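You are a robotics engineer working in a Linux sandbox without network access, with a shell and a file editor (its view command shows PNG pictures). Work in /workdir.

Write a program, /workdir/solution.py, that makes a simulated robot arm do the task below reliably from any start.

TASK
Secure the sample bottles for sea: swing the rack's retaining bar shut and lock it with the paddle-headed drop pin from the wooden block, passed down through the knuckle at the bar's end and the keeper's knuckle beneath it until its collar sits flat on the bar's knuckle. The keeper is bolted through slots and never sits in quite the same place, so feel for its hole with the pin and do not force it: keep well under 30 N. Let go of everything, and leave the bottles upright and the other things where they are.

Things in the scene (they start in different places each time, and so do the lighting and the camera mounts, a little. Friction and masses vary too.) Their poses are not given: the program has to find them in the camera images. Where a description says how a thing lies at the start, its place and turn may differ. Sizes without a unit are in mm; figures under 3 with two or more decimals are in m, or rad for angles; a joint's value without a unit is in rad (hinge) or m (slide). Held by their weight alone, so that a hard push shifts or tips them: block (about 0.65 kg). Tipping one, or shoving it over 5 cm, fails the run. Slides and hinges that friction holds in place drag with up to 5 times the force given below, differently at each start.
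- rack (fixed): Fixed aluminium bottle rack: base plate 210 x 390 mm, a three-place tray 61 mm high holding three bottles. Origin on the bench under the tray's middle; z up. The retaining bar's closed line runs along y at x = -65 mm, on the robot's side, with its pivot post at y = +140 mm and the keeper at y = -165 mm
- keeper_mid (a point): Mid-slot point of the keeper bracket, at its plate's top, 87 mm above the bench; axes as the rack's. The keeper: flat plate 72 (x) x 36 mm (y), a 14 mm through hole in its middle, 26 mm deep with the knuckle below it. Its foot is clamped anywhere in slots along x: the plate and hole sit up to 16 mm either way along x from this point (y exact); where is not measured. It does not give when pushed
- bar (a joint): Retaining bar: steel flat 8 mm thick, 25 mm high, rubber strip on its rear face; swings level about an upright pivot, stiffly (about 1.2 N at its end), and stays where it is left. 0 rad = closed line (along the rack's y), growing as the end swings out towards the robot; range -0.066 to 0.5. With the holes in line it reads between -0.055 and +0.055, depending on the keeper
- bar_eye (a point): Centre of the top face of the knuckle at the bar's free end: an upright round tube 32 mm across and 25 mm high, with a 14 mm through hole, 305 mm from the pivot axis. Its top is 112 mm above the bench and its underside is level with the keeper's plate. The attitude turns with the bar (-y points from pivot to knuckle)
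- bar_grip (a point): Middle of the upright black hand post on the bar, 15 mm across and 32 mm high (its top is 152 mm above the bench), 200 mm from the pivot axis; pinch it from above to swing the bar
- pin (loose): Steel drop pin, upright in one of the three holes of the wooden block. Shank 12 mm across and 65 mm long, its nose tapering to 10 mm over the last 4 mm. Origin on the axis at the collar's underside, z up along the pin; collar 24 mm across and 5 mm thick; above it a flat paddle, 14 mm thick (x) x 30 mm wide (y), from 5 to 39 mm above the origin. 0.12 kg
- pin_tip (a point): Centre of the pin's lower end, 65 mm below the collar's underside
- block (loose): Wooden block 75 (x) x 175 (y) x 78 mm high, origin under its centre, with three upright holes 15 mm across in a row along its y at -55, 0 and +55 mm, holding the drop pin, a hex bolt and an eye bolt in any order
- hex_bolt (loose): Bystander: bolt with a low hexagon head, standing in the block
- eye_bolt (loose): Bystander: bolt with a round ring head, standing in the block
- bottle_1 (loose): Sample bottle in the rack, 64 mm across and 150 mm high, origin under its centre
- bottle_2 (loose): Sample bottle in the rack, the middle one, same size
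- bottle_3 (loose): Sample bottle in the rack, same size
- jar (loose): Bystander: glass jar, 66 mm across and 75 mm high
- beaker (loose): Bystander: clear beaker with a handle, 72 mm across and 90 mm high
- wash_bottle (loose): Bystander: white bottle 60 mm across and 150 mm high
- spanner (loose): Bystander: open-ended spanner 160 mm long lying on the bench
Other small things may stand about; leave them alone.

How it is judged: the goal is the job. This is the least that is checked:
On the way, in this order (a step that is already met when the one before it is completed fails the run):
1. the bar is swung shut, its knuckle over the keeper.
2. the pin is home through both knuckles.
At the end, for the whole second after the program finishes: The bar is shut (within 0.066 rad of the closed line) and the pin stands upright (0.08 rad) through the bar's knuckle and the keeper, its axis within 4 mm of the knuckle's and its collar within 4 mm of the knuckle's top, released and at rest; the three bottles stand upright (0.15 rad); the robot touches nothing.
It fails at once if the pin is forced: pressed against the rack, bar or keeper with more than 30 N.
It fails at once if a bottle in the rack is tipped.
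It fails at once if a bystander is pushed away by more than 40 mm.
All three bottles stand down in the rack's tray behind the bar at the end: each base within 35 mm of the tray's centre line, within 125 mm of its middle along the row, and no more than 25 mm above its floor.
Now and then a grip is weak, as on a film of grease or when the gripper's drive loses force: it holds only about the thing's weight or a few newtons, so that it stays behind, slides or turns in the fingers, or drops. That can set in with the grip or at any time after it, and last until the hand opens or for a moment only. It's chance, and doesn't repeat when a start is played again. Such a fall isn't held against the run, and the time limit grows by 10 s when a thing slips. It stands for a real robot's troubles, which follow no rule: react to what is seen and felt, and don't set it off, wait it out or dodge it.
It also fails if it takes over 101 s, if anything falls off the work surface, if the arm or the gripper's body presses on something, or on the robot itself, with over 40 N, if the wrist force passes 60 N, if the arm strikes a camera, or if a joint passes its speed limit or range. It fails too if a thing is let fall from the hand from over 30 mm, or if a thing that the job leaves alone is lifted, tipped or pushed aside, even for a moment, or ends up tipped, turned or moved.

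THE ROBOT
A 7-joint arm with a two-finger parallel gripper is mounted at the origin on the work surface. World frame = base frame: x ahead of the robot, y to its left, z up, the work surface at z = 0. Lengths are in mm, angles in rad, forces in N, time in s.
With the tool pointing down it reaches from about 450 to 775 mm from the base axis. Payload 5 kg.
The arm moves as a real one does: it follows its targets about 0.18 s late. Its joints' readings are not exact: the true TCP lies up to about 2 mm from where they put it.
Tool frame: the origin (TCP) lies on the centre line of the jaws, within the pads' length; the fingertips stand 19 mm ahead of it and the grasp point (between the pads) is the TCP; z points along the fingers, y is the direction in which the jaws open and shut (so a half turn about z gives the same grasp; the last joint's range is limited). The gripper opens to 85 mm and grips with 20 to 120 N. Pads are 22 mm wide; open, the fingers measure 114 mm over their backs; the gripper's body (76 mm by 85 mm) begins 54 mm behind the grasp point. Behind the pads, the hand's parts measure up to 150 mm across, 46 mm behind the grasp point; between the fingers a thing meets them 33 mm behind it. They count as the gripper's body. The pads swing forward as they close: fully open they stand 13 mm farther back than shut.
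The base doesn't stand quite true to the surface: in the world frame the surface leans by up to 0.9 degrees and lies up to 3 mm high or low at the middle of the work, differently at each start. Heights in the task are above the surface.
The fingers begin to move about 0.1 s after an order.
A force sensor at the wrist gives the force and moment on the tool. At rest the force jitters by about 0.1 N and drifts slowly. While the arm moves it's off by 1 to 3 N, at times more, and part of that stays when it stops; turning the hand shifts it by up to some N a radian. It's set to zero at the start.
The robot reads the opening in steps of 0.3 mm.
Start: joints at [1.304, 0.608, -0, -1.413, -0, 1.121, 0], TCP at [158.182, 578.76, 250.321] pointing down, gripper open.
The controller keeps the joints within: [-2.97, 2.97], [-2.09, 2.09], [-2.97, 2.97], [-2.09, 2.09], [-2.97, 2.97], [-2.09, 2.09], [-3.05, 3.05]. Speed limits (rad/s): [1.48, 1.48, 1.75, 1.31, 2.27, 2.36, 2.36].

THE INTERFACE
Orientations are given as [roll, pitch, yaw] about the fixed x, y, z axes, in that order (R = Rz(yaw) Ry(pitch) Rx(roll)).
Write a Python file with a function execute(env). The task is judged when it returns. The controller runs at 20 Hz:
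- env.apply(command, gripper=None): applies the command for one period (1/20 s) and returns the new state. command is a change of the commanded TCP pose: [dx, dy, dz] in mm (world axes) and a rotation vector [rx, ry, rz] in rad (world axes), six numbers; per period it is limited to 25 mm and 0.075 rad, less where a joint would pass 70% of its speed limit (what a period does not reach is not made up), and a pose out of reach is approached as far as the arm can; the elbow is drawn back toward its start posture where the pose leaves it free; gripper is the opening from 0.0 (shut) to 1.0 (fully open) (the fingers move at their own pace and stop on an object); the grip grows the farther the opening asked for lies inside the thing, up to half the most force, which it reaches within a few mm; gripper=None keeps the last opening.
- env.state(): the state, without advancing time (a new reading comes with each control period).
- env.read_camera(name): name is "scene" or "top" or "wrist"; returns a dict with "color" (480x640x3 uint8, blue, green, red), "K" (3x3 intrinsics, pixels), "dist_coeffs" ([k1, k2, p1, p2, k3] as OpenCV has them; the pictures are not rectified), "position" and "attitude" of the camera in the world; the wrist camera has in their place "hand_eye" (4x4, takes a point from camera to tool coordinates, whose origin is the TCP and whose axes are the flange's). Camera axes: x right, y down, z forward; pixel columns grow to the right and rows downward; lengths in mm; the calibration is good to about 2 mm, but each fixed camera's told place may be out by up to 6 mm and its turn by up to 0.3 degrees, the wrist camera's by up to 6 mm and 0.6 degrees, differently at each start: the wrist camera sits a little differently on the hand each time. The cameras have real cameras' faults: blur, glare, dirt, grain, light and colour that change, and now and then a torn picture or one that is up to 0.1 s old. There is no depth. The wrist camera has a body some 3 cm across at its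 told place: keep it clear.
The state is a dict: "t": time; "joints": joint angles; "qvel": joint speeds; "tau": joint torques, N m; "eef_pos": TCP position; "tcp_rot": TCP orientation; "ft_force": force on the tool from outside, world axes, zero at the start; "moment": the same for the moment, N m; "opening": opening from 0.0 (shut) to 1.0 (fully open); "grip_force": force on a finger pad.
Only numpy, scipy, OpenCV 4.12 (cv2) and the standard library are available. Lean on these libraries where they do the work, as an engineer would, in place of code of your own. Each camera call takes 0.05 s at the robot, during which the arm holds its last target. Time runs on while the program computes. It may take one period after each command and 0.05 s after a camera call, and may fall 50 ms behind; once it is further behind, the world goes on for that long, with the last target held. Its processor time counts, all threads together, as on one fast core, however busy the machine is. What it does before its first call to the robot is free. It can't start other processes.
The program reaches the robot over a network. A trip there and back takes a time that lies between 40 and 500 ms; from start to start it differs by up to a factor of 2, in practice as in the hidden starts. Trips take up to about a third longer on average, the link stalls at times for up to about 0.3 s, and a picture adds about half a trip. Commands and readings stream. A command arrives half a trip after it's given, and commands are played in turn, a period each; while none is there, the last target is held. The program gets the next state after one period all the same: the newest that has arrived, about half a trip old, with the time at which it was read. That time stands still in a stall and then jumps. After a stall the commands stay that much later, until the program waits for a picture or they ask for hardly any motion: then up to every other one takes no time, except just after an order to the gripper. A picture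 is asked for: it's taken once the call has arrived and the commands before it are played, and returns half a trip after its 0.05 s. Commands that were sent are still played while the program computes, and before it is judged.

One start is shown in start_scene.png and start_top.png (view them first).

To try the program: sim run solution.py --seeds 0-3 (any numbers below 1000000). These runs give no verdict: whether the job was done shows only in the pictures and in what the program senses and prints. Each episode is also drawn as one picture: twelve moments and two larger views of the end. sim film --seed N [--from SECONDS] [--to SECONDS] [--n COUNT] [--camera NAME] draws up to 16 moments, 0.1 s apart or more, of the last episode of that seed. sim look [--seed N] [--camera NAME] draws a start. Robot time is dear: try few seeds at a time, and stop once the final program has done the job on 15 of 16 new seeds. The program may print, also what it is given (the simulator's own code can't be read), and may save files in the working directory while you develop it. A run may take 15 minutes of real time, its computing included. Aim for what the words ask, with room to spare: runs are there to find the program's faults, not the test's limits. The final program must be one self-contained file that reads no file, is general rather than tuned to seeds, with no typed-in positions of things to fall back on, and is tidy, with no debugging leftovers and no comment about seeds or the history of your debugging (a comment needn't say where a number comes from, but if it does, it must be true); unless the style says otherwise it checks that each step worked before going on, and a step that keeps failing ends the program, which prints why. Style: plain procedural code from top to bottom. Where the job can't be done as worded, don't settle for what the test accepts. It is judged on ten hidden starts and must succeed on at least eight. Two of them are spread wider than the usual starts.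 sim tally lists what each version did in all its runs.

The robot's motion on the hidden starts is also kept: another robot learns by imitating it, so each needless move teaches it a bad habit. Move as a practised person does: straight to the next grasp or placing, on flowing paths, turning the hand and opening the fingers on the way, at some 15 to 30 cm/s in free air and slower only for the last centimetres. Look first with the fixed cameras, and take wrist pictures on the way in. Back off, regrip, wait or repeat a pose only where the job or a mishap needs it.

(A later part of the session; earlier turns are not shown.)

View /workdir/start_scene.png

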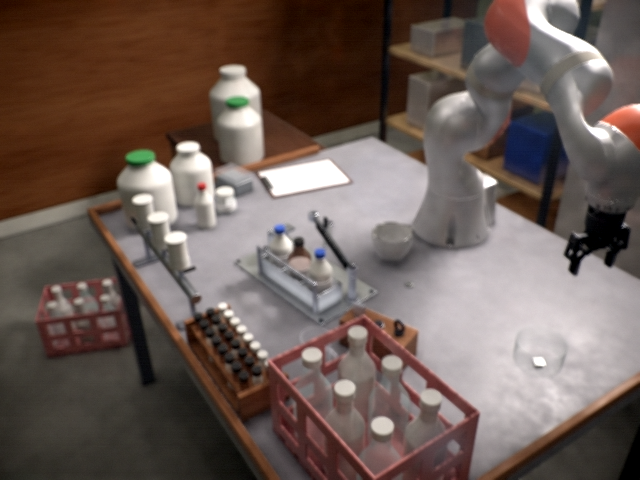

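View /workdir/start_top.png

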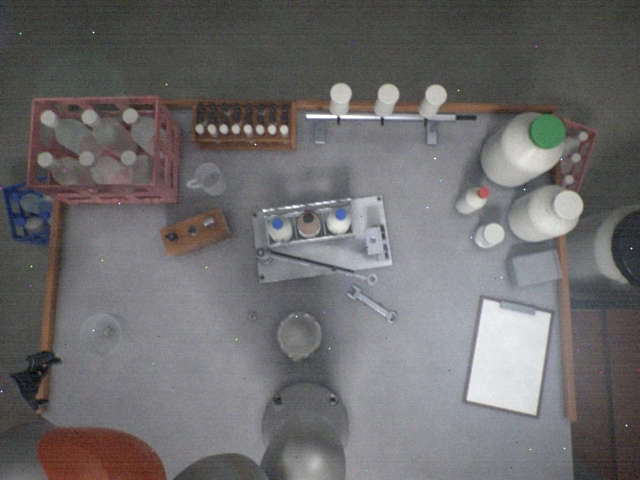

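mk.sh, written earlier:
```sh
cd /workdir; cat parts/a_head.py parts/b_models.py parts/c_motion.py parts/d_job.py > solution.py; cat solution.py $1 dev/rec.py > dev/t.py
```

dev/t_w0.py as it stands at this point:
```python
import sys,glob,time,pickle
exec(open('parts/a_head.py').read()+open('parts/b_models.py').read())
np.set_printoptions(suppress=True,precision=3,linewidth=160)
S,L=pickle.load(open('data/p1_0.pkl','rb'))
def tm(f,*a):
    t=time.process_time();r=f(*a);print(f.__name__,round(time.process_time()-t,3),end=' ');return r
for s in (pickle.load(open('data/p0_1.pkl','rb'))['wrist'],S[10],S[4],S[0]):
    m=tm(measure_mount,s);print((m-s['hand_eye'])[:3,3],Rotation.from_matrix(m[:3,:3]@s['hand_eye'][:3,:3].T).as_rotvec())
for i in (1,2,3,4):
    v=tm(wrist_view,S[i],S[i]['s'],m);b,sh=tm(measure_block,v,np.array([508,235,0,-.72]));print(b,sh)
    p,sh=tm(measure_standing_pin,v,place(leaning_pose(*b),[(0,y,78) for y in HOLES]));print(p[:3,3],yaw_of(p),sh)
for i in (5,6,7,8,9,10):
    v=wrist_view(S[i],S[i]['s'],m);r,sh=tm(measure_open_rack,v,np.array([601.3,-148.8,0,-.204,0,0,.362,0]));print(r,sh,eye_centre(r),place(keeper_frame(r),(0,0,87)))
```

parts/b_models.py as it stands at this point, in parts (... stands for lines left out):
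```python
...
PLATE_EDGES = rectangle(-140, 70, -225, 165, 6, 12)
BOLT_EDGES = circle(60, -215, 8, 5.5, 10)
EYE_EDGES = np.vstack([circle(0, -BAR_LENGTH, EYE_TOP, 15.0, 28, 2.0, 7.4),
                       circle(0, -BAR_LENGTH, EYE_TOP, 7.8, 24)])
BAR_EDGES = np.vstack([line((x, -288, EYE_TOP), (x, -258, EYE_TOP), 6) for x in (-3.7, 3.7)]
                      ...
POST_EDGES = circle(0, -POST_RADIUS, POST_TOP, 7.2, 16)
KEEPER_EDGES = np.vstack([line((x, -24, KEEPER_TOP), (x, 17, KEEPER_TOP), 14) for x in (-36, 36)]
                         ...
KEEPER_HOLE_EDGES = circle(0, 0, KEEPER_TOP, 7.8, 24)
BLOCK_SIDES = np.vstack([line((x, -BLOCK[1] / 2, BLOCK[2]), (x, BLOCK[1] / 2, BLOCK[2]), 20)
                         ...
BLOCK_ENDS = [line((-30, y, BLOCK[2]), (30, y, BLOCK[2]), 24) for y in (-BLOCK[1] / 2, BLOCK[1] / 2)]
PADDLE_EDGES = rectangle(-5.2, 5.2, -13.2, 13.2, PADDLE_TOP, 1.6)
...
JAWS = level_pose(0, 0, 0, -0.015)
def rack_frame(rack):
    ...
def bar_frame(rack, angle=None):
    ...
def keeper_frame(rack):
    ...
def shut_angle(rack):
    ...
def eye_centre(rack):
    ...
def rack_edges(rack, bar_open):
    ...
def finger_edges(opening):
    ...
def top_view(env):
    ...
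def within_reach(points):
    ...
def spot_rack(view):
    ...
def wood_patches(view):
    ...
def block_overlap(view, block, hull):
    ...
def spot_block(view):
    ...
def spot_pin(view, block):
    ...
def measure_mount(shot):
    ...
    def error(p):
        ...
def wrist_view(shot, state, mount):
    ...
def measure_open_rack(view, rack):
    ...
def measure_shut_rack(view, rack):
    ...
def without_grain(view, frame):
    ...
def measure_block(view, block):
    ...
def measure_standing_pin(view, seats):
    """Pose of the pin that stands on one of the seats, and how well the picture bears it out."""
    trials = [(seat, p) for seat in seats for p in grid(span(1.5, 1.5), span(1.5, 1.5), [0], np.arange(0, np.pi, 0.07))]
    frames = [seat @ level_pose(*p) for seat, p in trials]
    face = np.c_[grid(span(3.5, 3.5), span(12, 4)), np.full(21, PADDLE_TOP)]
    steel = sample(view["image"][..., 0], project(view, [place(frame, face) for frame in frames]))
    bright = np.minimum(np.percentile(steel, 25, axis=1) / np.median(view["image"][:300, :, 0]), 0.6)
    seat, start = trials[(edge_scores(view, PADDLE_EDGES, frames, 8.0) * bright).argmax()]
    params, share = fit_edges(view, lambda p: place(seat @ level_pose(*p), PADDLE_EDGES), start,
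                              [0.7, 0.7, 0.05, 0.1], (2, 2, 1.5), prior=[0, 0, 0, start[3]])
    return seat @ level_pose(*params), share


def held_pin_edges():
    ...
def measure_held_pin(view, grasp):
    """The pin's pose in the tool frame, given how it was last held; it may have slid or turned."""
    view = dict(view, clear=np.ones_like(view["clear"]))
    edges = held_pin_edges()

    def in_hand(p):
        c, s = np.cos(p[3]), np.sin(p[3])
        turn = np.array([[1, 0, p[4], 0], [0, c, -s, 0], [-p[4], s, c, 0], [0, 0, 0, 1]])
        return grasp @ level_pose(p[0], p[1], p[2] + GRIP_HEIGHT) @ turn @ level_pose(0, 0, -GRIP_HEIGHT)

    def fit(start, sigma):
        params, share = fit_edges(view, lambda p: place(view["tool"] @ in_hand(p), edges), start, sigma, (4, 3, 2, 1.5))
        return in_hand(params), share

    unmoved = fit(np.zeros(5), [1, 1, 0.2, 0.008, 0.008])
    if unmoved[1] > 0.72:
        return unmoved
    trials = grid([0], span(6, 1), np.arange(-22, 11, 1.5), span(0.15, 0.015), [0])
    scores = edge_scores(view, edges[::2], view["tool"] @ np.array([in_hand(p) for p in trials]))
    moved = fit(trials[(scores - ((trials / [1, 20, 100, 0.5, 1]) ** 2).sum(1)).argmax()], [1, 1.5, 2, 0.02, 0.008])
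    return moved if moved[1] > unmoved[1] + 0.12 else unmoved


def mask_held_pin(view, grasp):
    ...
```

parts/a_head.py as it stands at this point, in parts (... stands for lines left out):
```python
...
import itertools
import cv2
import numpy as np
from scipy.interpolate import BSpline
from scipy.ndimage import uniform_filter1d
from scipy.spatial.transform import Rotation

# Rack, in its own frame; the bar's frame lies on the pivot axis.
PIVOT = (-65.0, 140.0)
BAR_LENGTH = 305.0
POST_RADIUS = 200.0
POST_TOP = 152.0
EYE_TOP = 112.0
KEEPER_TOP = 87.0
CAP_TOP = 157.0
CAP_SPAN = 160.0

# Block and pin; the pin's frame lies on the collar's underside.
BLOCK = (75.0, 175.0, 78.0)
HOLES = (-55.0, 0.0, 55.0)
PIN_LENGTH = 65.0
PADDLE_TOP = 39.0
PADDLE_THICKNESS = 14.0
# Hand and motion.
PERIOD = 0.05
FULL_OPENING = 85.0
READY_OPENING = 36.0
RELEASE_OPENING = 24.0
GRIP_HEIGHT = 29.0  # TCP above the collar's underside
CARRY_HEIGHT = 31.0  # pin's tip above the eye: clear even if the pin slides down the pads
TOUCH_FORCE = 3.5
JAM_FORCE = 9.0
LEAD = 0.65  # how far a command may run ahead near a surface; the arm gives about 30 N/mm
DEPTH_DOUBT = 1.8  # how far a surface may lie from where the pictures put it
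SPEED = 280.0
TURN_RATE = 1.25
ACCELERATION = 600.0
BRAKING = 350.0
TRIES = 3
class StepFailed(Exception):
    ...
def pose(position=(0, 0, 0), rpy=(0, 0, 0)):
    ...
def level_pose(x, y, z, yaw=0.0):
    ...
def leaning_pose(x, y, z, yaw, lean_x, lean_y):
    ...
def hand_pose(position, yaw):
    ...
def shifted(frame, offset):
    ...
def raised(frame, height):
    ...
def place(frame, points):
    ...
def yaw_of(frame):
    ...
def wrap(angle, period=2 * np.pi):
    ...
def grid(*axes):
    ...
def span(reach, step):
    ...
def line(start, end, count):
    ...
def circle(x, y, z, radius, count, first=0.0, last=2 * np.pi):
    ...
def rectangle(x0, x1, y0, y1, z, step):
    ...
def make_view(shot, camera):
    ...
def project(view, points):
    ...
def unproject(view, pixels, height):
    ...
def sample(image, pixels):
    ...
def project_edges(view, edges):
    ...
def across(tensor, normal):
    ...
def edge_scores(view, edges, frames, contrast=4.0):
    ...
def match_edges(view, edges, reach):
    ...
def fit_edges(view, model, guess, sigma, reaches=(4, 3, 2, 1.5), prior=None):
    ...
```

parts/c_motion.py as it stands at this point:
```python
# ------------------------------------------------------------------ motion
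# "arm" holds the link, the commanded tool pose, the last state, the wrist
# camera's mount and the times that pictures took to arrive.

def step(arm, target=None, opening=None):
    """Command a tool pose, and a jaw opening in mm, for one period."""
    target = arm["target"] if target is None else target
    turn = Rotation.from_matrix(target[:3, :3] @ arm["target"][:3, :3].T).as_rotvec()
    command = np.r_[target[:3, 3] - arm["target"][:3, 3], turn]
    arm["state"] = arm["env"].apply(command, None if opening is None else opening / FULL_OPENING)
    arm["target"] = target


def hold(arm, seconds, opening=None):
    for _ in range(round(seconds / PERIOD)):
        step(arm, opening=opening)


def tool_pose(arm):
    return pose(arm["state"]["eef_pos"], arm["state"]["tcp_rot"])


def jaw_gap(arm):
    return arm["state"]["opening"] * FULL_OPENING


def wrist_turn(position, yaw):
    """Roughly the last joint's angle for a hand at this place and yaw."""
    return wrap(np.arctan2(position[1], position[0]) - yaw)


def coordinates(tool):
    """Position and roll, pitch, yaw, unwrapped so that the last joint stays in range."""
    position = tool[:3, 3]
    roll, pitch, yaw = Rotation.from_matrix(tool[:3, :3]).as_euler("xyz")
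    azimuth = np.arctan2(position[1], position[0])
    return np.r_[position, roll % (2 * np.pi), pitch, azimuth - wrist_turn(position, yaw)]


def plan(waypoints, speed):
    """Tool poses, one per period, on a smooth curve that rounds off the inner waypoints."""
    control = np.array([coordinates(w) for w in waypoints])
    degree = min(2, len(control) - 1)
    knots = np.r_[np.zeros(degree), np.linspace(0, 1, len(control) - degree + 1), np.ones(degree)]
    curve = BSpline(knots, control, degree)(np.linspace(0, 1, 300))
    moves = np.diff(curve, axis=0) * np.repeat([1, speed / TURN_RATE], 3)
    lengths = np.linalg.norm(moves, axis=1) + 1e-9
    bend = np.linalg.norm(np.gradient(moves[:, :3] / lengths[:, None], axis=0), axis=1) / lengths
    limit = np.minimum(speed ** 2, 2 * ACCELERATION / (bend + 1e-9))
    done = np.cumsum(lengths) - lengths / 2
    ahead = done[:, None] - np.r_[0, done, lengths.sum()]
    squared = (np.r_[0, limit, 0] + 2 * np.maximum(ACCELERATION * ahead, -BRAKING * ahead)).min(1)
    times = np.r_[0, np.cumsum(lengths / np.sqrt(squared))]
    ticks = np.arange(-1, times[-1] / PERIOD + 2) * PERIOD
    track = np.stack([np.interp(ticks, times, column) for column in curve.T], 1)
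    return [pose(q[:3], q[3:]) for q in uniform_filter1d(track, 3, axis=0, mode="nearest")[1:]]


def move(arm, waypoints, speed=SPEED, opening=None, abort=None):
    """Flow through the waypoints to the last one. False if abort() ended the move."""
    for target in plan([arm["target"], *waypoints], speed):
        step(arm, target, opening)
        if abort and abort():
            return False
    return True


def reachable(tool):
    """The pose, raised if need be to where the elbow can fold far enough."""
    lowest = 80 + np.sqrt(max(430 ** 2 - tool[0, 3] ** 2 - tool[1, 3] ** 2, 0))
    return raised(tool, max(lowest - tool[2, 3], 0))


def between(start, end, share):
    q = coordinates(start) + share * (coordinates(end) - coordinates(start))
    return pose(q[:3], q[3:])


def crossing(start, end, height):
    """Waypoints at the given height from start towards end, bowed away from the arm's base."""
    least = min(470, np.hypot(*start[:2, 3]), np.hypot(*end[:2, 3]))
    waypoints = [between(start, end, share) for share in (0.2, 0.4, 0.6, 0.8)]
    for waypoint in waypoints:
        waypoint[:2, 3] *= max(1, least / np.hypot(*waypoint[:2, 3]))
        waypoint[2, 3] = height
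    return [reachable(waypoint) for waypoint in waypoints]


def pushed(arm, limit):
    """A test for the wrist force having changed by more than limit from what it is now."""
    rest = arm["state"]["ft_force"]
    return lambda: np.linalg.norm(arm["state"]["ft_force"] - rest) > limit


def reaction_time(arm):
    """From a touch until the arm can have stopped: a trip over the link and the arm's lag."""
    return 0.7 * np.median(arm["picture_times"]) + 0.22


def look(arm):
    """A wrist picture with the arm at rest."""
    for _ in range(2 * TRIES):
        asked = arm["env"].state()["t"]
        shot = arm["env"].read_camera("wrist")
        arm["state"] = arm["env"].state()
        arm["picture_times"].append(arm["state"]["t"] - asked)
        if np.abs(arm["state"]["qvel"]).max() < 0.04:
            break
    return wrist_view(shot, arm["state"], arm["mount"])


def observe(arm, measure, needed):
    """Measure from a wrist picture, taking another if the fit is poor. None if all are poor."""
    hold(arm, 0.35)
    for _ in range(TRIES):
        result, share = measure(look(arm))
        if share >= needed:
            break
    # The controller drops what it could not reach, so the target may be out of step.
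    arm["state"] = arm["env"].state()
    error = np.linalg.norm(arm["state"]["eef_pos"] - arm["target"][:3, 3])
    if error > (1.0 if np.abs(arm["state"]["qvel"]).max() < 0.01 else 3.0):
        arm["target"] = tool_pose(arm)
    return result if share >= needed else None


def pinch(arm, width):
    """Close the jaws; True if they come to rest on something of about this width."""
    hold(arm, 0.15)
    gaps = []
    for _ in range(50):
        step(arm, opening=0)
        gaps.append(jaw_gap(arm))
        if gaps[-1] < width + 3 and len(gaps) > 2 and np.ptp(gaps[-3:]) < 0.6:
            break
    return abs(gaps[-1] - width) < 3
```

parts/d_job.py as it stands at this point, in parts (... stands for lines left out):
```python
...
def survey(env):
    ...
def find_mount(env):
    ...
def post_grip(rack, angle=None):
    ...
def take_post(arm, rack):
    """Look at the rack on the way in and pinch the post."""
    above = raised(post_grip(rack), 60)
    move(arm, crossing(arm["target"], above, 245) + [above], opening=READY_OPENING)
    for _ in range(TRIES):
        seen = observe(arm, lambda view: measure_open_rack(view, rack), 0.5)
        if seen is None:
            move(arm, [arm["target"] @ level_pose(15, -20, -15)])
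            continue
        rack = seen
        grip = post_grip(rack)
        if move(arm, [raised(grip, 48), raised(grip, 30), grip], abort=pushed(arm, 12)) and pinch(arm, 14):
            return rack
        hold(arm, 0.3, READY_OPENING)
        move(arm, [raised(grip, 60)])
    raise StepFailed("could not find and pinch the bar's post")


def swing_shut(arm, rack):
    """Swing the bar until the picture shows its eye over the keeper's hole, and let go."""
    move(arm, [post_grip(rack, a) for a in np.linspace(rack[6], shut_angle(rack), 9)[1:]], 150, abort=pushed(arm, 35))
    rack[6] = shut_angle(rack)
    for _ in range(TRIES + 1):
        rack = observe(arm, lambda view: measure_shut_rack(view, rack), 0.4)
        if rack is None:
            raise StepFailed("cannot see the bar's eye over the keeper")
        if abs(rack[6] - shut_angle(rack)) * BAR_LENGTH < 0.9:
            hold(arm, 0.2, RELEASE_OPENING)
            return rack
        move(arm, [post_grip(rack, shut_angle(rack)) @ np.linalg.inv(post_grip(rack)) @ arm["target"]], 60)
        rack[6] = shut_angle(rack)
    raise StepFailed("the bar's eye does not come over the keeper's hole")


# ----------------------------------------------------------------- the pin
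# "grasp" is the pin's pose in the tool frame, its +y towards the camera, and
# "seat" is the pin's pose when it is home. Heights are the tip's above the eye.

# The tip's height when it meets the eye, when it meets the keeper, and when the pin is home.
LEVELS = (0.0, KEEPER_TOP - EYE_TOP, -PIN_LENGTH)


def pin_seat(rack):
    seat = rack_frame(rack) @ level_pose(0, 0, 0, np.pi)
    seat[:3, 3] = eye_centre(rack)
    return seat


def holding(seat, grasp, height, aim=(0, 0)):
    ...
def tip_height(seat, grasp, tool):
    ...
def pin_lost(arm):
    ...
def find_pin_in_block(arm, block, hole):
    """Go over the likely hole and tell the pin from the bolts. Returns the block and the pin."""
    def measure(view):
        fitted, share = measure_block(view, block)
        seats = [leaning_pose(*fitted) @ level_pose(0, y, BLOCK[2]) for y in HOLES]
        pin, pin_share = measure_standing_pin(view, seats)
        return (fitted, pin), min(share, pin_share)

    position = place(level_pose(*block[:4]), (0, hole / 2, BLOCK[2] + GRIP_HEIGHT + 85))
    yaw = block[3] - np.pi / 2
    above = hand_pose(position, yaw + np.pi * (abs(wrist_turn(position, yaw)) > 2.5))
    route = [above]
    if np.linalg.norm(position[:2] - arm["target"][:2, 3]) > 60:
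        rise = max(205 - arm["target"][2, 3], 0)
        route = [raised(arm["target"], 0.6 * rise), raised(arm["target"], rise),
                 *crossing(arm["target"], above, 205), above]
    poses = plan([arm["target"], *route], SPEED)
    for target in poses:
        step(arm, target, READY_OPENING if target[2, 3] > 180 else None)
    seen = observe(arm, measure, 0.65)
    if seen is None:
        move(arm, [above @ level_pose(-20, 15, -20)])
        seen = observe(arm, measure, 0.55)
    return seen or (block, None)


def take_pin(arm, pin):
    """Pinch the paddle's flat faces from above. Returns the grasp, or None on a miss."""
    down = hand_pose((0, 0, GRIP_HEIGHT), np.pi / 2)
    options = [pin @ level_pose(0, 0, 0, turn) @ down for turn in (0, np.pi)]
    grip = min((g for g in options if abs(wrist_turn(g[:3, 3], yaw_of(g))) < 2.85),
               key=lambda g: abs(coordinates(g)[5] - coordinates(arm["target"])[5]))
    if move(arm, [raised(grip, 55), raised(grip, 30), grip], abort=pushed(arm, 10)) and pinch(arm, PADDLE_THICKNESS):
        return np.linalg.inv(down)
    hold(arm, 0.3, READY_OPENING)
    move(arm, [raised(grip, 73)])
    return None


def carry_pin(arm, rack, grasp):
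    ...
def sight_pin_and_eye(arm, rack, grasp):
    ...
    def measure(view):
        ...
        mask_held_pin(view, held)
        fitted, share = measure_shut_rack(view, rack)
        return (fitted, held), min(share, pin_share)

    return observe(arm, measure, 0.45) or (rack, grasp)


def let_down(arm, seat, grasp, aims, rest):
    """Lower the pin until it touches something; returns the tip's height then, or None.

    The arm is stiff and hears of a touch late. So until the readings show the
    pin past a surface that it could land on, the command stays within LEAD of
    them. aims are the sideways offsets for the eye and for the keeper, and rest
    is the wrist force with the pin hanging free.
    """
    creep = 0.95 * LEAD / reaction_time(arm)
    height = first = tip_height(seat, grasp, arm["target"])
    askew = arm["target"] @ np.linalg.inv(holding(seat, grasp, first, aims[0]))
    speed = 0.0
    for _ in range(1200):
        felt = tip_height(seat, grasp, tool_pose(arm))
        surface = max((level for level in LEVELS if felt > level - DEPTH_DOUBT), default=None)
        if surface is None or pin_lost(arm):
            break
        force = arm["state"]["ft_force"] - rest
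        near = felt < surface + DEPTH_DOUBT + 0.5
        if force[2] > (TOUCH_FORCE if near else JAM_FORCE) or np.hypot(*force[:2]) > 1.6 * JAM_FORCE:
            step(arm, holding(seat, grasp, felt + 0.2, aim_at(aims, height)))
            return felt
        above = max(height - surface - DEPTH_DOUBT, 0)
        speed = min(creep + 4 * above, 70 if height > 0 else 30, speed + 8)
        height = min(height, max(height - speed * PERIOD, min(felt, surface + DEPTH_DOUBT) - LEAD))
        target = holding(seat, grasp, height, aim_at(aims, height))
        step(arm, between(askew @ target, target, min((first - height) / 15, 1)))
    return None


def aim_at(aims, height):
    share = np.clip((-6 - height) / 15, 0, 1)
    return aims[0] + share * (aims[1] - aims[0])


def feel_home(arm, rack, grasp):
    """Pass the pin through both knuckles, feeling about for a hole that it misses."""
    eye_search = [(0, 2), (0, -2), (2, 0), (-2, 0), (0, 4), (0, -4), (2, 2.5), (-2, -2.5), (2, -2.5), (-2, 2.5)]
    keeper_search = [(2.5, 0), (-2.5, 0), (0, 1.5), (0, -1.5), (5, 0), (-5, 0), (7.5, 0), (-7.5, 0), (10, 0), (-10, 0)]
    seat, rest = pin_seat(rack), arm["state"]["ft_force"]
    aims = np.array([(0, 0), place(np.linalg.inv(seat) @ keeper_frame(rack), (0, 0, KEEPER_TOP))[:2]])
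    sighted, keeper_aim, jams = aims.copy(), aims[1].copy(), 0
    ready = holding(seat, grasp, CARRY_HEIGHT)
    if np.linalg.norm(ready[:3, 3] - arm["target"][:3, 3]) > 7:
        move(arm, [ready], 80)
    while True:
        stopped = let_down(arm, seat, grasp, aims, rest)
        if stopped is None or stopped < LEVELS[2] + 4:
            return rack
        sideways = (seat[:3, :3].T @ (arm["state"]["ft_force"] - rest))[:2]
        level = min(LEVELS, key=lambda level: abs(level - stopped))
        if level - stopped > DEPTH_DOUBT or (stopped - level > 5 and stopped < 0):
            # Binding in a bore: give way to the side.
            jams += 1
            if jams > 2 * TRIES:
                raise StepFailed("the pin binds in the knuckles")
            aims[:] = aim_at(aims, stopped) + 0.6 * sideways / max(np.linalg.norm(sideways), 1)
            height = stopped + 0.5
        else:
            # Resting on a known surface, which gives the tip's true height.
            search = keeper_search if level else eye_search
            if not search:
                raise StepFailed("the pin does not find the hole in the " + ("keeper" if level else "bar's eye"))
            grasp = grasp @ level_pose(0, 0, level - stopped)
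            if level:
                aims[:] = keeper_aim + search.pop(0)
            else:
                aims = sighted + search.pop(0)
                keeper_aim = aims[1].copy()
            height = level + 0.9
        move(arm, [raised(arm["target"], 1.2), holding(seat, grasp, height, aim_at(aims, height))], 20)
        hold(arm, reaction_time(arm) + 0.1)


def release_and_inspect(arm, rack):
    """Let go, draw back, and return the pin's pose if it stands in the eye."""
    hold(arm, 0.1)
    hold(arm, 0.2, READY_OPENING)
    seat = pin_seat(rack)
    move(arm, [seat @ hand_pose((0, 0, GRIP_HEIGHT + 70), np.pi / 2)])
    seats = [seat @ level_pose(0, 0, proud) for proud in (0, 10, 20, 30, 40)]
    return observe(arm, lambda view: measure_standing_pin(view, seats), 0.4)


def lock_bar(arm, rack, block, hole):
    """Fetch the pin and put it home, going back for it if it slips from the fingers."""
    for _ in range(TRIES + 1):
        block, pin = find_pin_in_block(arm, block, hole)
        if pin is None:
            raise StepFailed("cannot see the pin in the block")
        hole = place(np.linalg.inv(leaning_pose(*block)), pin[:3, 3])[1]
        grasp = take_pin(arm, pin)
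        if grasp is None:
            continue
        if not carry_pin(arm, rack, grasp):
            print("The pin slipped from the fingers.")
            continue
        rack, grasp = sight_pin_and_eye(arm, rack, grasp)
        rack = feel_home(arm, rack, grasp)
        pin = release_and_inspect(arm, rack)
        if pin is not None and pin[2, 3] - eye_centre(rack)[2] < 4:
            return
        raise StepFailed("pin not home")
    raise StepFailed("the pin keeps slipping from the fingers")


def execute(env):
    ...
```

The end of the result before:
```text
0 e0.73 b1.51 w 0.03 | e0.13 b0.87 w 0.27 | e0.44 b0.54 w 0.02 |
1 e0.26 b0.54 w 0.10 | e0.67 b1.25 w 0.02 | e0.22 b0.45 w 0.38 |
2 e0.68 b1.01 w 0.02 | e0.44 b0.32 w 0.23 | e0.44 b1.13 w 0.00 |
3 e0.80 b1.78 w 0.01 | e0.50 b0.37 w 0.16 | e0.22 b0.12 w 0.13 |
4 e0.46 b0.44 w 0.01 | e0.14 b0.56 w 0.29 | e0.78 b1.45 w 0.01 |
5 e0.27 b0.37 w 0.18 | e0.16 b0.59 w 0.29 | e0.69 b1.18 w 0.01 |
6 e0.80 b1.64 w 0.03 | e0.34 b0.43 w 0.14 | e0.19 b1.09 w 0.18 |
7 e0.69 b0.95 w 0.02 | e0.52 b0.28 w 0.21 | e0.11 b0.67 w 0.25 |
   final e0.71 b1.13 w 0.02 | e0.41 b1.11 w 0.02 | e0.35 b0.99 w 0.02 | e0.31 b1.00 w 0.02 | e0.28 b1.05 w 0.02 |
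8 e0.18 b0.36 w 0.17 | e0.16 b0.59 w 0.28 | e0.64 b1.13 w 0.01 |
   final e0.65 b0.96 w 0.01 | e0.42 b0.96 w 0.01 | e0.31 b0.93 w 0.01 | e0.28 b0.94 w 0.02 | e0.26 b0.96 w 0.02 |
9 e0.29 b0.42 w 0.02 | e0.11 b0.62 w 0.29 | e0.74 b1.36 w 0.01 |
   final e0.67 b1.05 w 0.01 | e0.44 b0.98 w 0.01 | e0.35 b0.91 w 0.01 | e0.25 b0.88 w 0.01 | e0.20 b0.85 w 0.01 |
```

```bash
cd /workdir; python3 - <<'E'
s=open('parts/b_models.py').read()
s=s.replace('''    bright = np.minimum(np.percentile(steel, 25, axis=1) / np.median(view["image"][:300, :, 0]), 0.6)
    seat, start = trials[(edge_scores(view, PADDLE_EDGES, frames, 8.0) * bright).argmax()]
    params, share = fit_edges(view, lambda p: place(seat @ level_pose(*p), PADDLE_EDGES), start,
                              [0.7, 0.7, 0.05, 0.1], (2, 2, 1.5), prior=[0, 0, 0, start[3]])
    return seat @ level_pose(*params), share
''','''    bright = np.percentile(steel, 25, axis=1) / np.median(view["image"][:300, :, 0])
    scores = edge_scores(view, PADDLE_EDGES, frames, 8.0) * np.minimum(bright / 0.6, 1)
    seat, start = trials[scores.argmax()]
    params, _ = fit_edges(view, lambda p: place(seat @ level_pose(*p), PADDLE_EDGES), start,
                          [0.7, 0.7, 0.05, 0.1], (2, 2, 1.5), prior=[0, 0, 0, start[3]])
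    return seat @ level_pose(*params), scores.max()
''')
s=s.replace("if unmoved[1] > 0.72:","if unmoved[1] > 0.7:").replace("unmoved[1] + 0.12","unmoved[1] + 0.15")
open('parts/b_models.py','w').write(s)

s=open('parts/a_head.py').read()
s=s.replace("TOUCH_FORCE =","GRASP_OFFSET = (0, -0.6, -2.3)  # a held pin is felt this far from where the pictures put it\nHOME_GAP = 2.2  # the collar is let go this far above the eye, so it is never pressed down\nTOUCH_FORCE =")
open('parts/a_head.py','w').write(s)

s=open('parts/c_motion.py').read()
s=s.replace('return 0.7 * np.median(arm["picture_times"]) + 0.22','return 0.6 * np.median(arm["picture_times"]) + 0.17')
open('parts/c_motion.py','w').write(s)

s=open('parts/d_job.py').read()
a=s.index('def swing_shut');b=s.index('# ----------------------------------------------------------------- the pin')
s=s[:a]+'''def swing_shut(arm, rack):
    """Swing the bar until the picture shows its eye over the keeper's hole, and let go."""
    for _ in range(TRIES + 1):
        goal = shut_angle(rack)
        angles = np.linspace(rack[6], goal, 2 + int(abs(rack[6] - goal) / 0.05))
        on_post = np.linalg.inv(post_grip(rack)) @ arm["target"]
        if move(arm, [post_grip(rack, angle) @ on_post for angle in angles[1:]], 150, abort=pushed(arm, 25)):
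            rack = np.r_[rack[:6], goal, rack[7]]
        else:
            # Straining against the pivot: open the jaws to ease it, and note how far the bar got.
            hold(arm, 0.4, RELEASE_OPENING)
            pinch(arm, POST_WIDTH)
            x, y, _ = place(np.linalg.inv(bar_frame(rack, 0)), arm["target"][:3, 3])
            rack = np.r_[rack[:6], np.arctan2(-x, -y), rack[7]]
        seen = observe(arm, lambda view: measure_shut_rack(view, rack), 0.4)
        if seen is None:
            raise StepFailed("cannot see the bar's eye and the keeper")
        rack = seen
        if abs(rack[6] - shut_angle(rack)) * BAR_LENGTH < 1.0:
            hold(arm, 0.2, RELEASE_OPENING)
            return rack
    raise StepFailed("the bar's eye does not come over the keeper's hole")


'''+s[b:]
s=s.replace("pinch(arm, 14)","pinch(arm, POST_WIDTH)")
s=s.replace('''# The tip's height when it meets the eye, when it meets the keeper, and when the pin is home.
LEVELS = (0.0, KEEPER_TOP - EYE_TOP, -PIN_LENGTH)
''','''# The tip's heights at which it could land on the eye and on the keeper.
LEVELS = (0.0, KEEPER_TOP - EYE_TOP)
''')
s=s.replace("return (fitted, pin), min(share, pin_share)\n\n    position","return (fitted, pin), min(share - 0.15, score)\n\n    position").replace("pin, pin_share = measure_standing_pin(view, seats)","pin, score = measure_standing_pin(view, seats)")
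s=s.replace("observe(arm, measure, 0.65)","observe(arm, measure, 0.5)").replace("observe(arm, measure, 0.55)","observe(arm, measure, 0.42)")
s=s.replace("        return np.linalg.inv(down)\n","        return np.linalg.inv(down) @ level_pose(*GRASP_OFFSET)\n")
a=s.index('def let_down');b=s.index('def aim_at')
s=s[:a]+'''def let_down(arm, seat, grasp, aims, rest):
    """Lower the pin until it is home or lost; if it is stopped first, return the tip's height.

    The arm is stiff and hears of a touch late. So until the readings show the
    tip past a surface that it could land on, the command stays within LEAD of
    them. aims are the sideways offsets for the eye and for the keeper, and rest
    is the wrist force with the pin hanging free.
    """
    home = HOME_GAP - PIN_LENGTH
    creep = LEAD / reaction_time(arm)
    height = first = tip_height(seat, grasp, arm["target"])
    askew = arm["target"] @ np.linalg.inv(holding(seat, grasp, first, aims[0]))
    speed = 0.0
    for _ in range(round(30 / PERIOD)):
        if height < home + 0.05 or pin_lost(arm):
            return None
        felt = tip_height(seat, grasp, tool_pose(arm))
        surface = max((level for level in LEVELS if felt > level - DEPTH_DOUBT), default=None)
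        if surface is None:
            slow_from, floor, limit = home, home, JAM_FORCE
        else:
            slow_from = surface + DEPTH_DOUBT
            floor, limit = min(felt, slow_from) - LEAD, TOUCH_FORCE if felt < slow_from + 1 else JAM_FORCE
        force = arm["state"]["ft_force"] - rest
        if force[2] > limit or np.hypot(*force[:2]) > 1.6 * JAM_FORCE:
            step(arm, holding(seat, grasp, felt + 0.2, aim_at(aims, height)))
            return felt
        speed = min(creep + 5 * max(height - slow_from, 0), 70 if height > 0 else 35, speed + 8)
        height = min(height, max(height - speed * PERIOD, floor))
        target = holding(seat, grasp, height, aim_at(aims, height))
        step(arm, between(askew @ target, target, min((first - height) / 15, 1)))
    raise StepFailed("the arm does not follow the pin down")


'''+s[b:]
s=s.replace("if stopped is None or stopped < LEVELS[2] + 4:\n            return rack","if stopped is None or stopped < 6 - PIN_LENGTH:\n            return")
s=s.replace("rack = feel_home(arm, rack, grasp)","feel_home(arm, rack, grasp)")
s=s.replace("GRIP_HEIGHT + 70), np.pi / 2)])","GRIP_HEIGHT + 78), np.pi / 2)])").replace("measure_standing_pin(view, seats), 0.4)","measure_standing_pin(view, seats), 0.45)")
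open('parts/d_job.py','w').write(s)
s=open('parts/a_head.py').read()
s=s.replace("POST_TOP =","POST_WIDTH = 15.0\nPOST_TOP =")
open('parts/a_head.py','w').write(s)
E
cat > dev/seatprobe.py <<'E'


_let_down=let_down
def let_down(arm, seat, grasp, aims, rest):
    r=_let_down(arm, seat, grasp, aims, rest)
    if r is None and not pin_lost(arm):
        hold(arm,.6);f0=arm['state']['ft_force'];print('   side force',f0-rest,'aims',aims[1],'D',reaction_time(arm))
        for i in range(100):
            step(arm,raised(arm['target'],-.07))
            if arm['state']['ft_force'][2]-f0[2]>3: break
        print('   DEPTH ERR',round(tip_height(seat,grasp,tool_pose(arm))+65,2));step(arm,raised(arm['target'],1))
    return r
E
sh dev/mk.sh dev/seatprobe.py; sim run dev/t.py --seeds 5,7-9,12-15 2>&1 | grep -v "drawn\|mount\|printed"
```

```text
seed 5: ran (31.48 s, 0.7 s of it while the program computed)
  peaks (forces smoothed over 0.04 s; joint_speed as a share of its limit): {'wrist_N': 8.12, 'joint_speed': 0.33}
      5.8 measure_open_rack [672.004 -23.312  -4.621  -0.089   0.008  -0.003   0.269  -0.542] 0.74
      7.0 pinch True
      9.0 measure_shut_rack [671.724 -23.117  -4.485  -0.089   0.008  -0.002   0.006  -0.61 ] 0.727
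      9.8 measure_shut_rack [671.698 -23.126  -4.434  -0.089   0.008  -0.002   0.002  -0.666] 0.714
     13.2 measure_block [388.177 330.315   3.606   0.158   0.009  -0.002] 0.958
     13.4 measure_standing_pin [395.964 275.255  81.142   0.007  -0.005   0.362] 0.803
     14.5 pinch True
     18.9 measure_held_pin [ 0.003 -0.038 31.341  3.137 -0.001  1.571] 0.717
     18.9 measure_shut_rack [672.645 -22.255  -4.487  -0.089   0.008  -0.002   0.002  -0.611] 0.869
       side force [0.007 0.206 0.15 ] aims [0.148 0.   ] D 0.2925200000000001
       DEPTH ERR 0.74
     18.9 let_down None
     30.1 measure_standing_pin [ 592.452 -181.811  106.09    -0.008    0.001    3.046] 0.726
    The bar is shut and the pin is home.
    rec 10
seed 7: ran (31.67 s, 0.68 s of it while the program computed)
  peaks (forces smoothed over 0.04 s; joint_speed as a share of its limit): {'wrist_N': 13.41, 'joint_speed': 0.36}
      5.8 measure_open_rack [659.524 -86.039  -1.789  -0.111   0.015  -0.008   0.38   10.136] 0.767
      6.9 pinch True
      9.1 measure_shut_rack [658.748 -86.375  -1.29   -0.111   0.015  -0.008  -0.034  10.115] 0.739
     12.9 measure_block [522.743 300.334   4.194   0.064   0.015  -0.008] 0.841
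     13.1 measure_standing_pin [519.003 353.395  82.95    0.014  -0.009   0.07 ] 0.671
     14.1 pinch True
     18.8 measure_held_pin [-0.902  0.063 31.269 -3.141 -0.     1.571] 0.817
     18.8 measure_shut_rack [659.36  -85.025  -0.985  -0.112   0.015  -0.009  -0.034   9.965] 0.843
       side force [-0.502  0.111 -0.221] aims [0.479 0.179] D 0.27998
       DEPTH ERR 0.04
     18.8 let_down None
     30.3 measure_standing_pin [ 585.479 -244.492  107.996   -0.016    0.007    3.043] 0.714
    The bar is shut and the pin is home.
    rec 11
seed 8: ran (34.26 s, 0.57 s of it while the program computed)
  peaks (forces smoothed over 0.04 s; joint_speed as a share of its limit): {'wrist_N': 13.19, 'joint_speed': 0.35}
      5.9 measure_open_rack [595.527 -94.879  -3.824   0.114   0.003   0.003   0.244   3.41 ] 0.756
      6.9 pinch True
      9.0 measure_shut_rack [595.751 -95.323  -3.324   0.112   0.002   0.003  -0.005   3.149] 0.759
      9.7 measure_shut_rack [595.814 -95.303  -3.178   0.112   0.002   0.004  -0.01    3.066] 0.763
     14.4 measure_block [436.276 221.115  -0.513  -0.542   0.002   0.004] 0.931
     14.6 measure_standing_pin [465.336 267.921  77.475   0.001  -0.005   2.42 ] 0.791
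     15.7 pinch True
     21.3 measure_held_pin [-0.684  0.125 31.339  3.133  0.001  1.571] 0.783
     21.3 measure_shut_rack [595.604 -94.38   -3.311   0.113   0.003   0.003  -0.011   2.925] 0.876
       side force [ 0.3   -0.403 -0.093] aims [0.368 0.018] D 0.2950099999999999
       DEPTH ERR 1.01
     21.3 let_down None
     32.8 measure_standing_pin [ 552.885 -265.538  108.379   -0.003   -0.003   -3.026] 0.609
    The bar is shut and the pin is home.
    rec 12
seed 9: ran (34.36 s, 0.97 s of it while the program computed)
  peaks (forces smoothed over 0.04 s; joint_speed as a share of its limit): {'wrist_N': 11.27, 'joint_speed': 0.5}
      5.9 measure_open_rack [ 664.541 -120.273   -4.573    0.104   -0.007    0.004    0.253    6.957] 0.685
      7.0 pinch True
      9.0 measure_shut_rack [ 664.684 -120.141   -4.531    0.105   -0.007    0.004   -0.015    6.659] 0.742
      9.8 measure_shut_rack [ 664.527 -120.065   -4.724    0.106   -0.007    0.004   -0.022    6.502] 0.768
     13.6 measure_block [437.787 340.698  -3.719   0.269  -0.007   0.004] 0.93
     13.8 measure_standing_pin [452.643 288.118  74.586  -0.004   0.007   0.488] 0.765
     15.0 pinch True
     19.7 measure_held_pin [-0.912 -0.082 31.303  3.139  0.001  1.571] 0.7
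     19.9 measure_shut_rack [ 664.96  -120.01    -5.031    0.107   -0.009    0.004   -0.022    6.513] 0.842
       side force [ 0.054  0.243 -0.188] aims [0.276 0.076] D 0.29248999999999964
       DEPTH ERR -1.07
     19.9 let_down None
     32.9 measure_standing_pin [ 625.413 -289.751  108.687    0.009   -0.005   -3.033] 0.661
    The bar is shut and the pin is home.
    rec 13
seed 12: ran (33.74 s, 0.57 s of it while the program computed)
  peaks (forces smoothed over 0.04 s; joint_speed as a share of its limit): {'wrist_N': 13.09, 'joint_speed': 0.3}
      5.8 measure_open_rack [640.225  29.682   0.079  -0.132  -0.008  -0.014   0.285  14.21 ] 0.702
      6.8 pinch True
      9.1 measure_shut_rack [639.778  30.328  -0.629  -0.133  -0.007  -0.018  -0.048  13.505] 0.706
      9.8 measure_shut_rack [639.729  30.345  -0.669  -0.133  -0.007  -0.017  -0.048  13.401] 0.712
     10.7 measure_shut_rack [639.664  30.382  -0.646  -0.133  -0.006  -0.018  -0.045  13.431] 0.724
     14.1 measure_block [484.846 388.422  -3.195   0.02   -0.006  -0.018] 0.919
     14.3 measure_standing_pin [483.583 388.326  74.795  -0.011  -0.015   0.292] 0.718
     15.4 pinch True
     19.8 measure_held_pin [-0.721  0.091 31.335  3.134 -0.     1.571] 0.767
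     19.8 measure_shut_rack [641.232  30.823  -0.724  -0.133  -0.008  -0.018  -0.044  13.421] 0.737
       side force [-0.374 -0.2    0.564] aims [-0.095  0.291] D 0.32498000000000016
       DEPTH ERR -0.04
     19.9 let_down None
     32.3 measure_standing_pin [ 566.315 -124.78   111.233    0.006    0.018    3.025] 0.643
    The bar is shut and the pin is home.
    rec 16
seed 13: ran (32.52 s, 0.76 s of it while the program computed)
  peaks (forces smoothed over 0.04 s; joint_speed as a share of its limit): {'wrist_N': 12.65, 'joint_speed': 0.33}
      5.8 measure_open_rack [611.35  -33.229  -4.042  -0.099  -0.      0.006   0.292 -11.097] 0.714
      6.8 pinch True
      9.0 measure_shut_rack [611.368 -32.873  -4.035  -0.098   0.      0.004   0.04  -12.077] 0.681
     12.4 measure_block [472.672 283.392   0.739  -0.27   -0.      0.004] 0.927
     12.5 measure_standing_pin [487.698 336.301  78.657  -0.      0.004   0.013] 0.793
     13.7 pinch True
     18.1 measure_held_pin [-0.526 -0.294 31.336  3.135 -0.001  1.571] 0.667
     18.3 measure_shut_rack [611.629 -32.98   -4.413  -0.099  -0.003   0.005   0.04  -12.133] 0.788
       side force [-0.086  0.055  0.027] aims [-0.214  0.25 ] D 0.3050000000000003
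       DEPTH ERR -0.42
     18.3 let_down None
     31.1 measure_standing_pin [ 518.359 -189.38   108.526    0.004   -0.005    3.032] 0.722
    The bar is shut and the pin is home.
    rec 14
seed 14: ran (30.14 s, 0.87 s of it while the program computed)
  peaks (forces smoothed over 0.04 s; joint_speed as a share of its limit): {'wrist_N': 12.49, 'joint_speed': 0.4}
      5.6 measure_open_rack [588.148 -76.648  -1.603   0.138  -0.007  -0.011   0.244   5.086] 0.742
      6.8 pinch True
      8.8 measure_shut_rack [587.776 -76.05   -2.071   0.139  -0.007  -0.012  -0.014   5.027] 0.724
     11.9 measure_block [539.532 218.588  -2.482   0.421  -0.007  -0.012] 0.847
     12.0 measure_standing_pin [561.237 168.409  76.128   0.008   0.011  -3.012] 0.64
     13.3 pinch True
     17.4 measure_held_pin [-0.915 -0.259 31.277 -3.141 -0.002  1.571] 0.683
     17.6 measure_shut_rack [589.1   -75.094  -2.679   0.138  -0.006  -0.012  -0.017   5.029] 0.861
       side force [ 0.033 -0.084 -0.193] aims [0.174 0.044] D 0.2799799999999995
       DEPTH ERR 0.41
     17.6 let_down None
     28.8 measure_standing_pin [ 551.37  -246.358  109.881    0.007    0.011   -3.002] 0.653
    The bar is shut and the pin is home.
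    rec 15
seed 15: ran (31.39 s, 0.51 s of it while the program computed)
  peaks (forces smoothed over 0.04 s; joint_speed as a share of its limit): {'wrist_N': 12.01, 'joint_speed': 0.34}
      5.4 measure_open_rack [564.02  -40.655  -6.53   -0.182   0.01   -0.008   0.271  -8.184] 0.697
      6.5 pinch True
      9.0 measure_shut_rack [562.881 -40.775  -6.289  -0.183   0.01   -0.007   0.025  -8.035] 0.671
     12.8 measure_block [406.63  381.052   0.826   0.609   0.011  -0.007] 0.831
     12.9 measure_standing_pin [374.559 425.08   79.078   0.003  -0.013   0.78 ] 0.612
     14.0 pinch True
     19.0 measure_held_pin [-0.039  0.096 31.345  3.133 -0.     1.571] 0.783
     19.0 measure_shut_rack [564.199 -38.829  -6.013  -0.185   0.011  -0.007   0.024  -8.083] 0.878
       side force [-0.467 -0.806  0.171] aims [0.626 0.091] D 0.2700200000000006
       DEPTH ERR 0.54
     19.0 let_down None
     30.0 measure_standing_pin [ 461.666 -189.308  103.602   -0.012    0.005    2.964] 0.668
    The bar is shut and the pin is home.
    rec 17
8 run
```

```bash
cd /workdir; cat > dev/drop.py <<'E'


def carry_pin_drop(arm, rack, grasp):
    global step
    _step=step;n=[0];k=int(32+(abs(rack[0])*7)%36)
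    def step(arm,target=None,opening=None):
        n[0]+=1
        _step(arm,target,17 if k<=n[0]<k+5 else 0 if n[0]==k+5 else opening)
    r=_carry(arm,rack,grasp);step=_step
    print('drop at',k,arm['state']['eef_pos'],arm['target'][:3,3],r);return r
_carry=carry_pin
def carry_pin(arm,rack,grasp):
    carry_pin_drop(arm,rack,grasp);p=arm['state']['eef_pos']
    move(arm,[hand_pose((p[0],p[1]+10,300),-np.pi/2)],opening=85);hold(arm,.5);look(arm);arm['env'].read_camera('scene')
    raise StepFailed('test')
E
sh dev/mk.sh dev/drop.py; sim run dev/t.py --seeds 7,8,13,14,15,5 2>&1 | grep  "seed.*s)\|seed.*stopped\|drop\|rec\|peaks"; python3 -c "
import pickle,cv2,numpy as np,glob
I=[[s for s in pickle.load(open(f,'rb'))[0] if s['name']=='wrist'][-1]['color'] for f in sorted(glob.glob('data/r_*'))[-6:]]
cv2.imwrite('m.png',np.vstack([np.hstack(I[:3]),np.hstack(I[3:])]))"
```

View /workdir/m.png

```text
  peaks (forces smoothed over 0.04 s; joint_speed as a share of its limit): {'wrist_N': 13.42, 'joint_speed': 0.32}
    drop at 35 [536.778  47.476 242.556] [538.27  -42.609 240.829] False
    rec 18
  peaks (forces smoothed over 0.04 s; joint_speed as a share of its limit): {'wrist_N': 13.23, 'joint_speed': 0.35}
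    drop at 62 [ 509.997 -218.759  239.351] [ 541.899 -257.327  236.722] False
    rec 21
  peaks (forces smoothed over 0.04 s; joint_speed as a share of its limit): {'wrist_N': 12.6, 'joint_speed': 0.33}
    drop at 64 [ 512.807 -177.021  236.721] [ 519.292 -189.886  235.708] True
    rec 19
  peaks (forces smoothed over 0.04 s; joint_speed as a share of its limit): {'wrist_N': 12.52, 'joint_speed': 0.4}
    drop at 41 [ 501.313 -194.934  241.703] [ 529.682 -232.155  239.325] False
    rec 20
  peaks (forces smoothed over 0.04 s; joint_speed as a share of its limit): {'wrist_N': 12.12, 'joint_speed': 0.34}
    drop at 49 [440.373 -36.362 236.049] [ 435.197 -102.882  235.355] False
    rec 22
  peaks (forces smoothed over 0.04 s; joint_speed as a share of its limit): {'wrist_N': 8.32, 'joint_speed': 0.33}
    drop at 55 [ 580.401 -167.813  234.563] [ 591.32  -184.772  233.305] True
    rec 23
```

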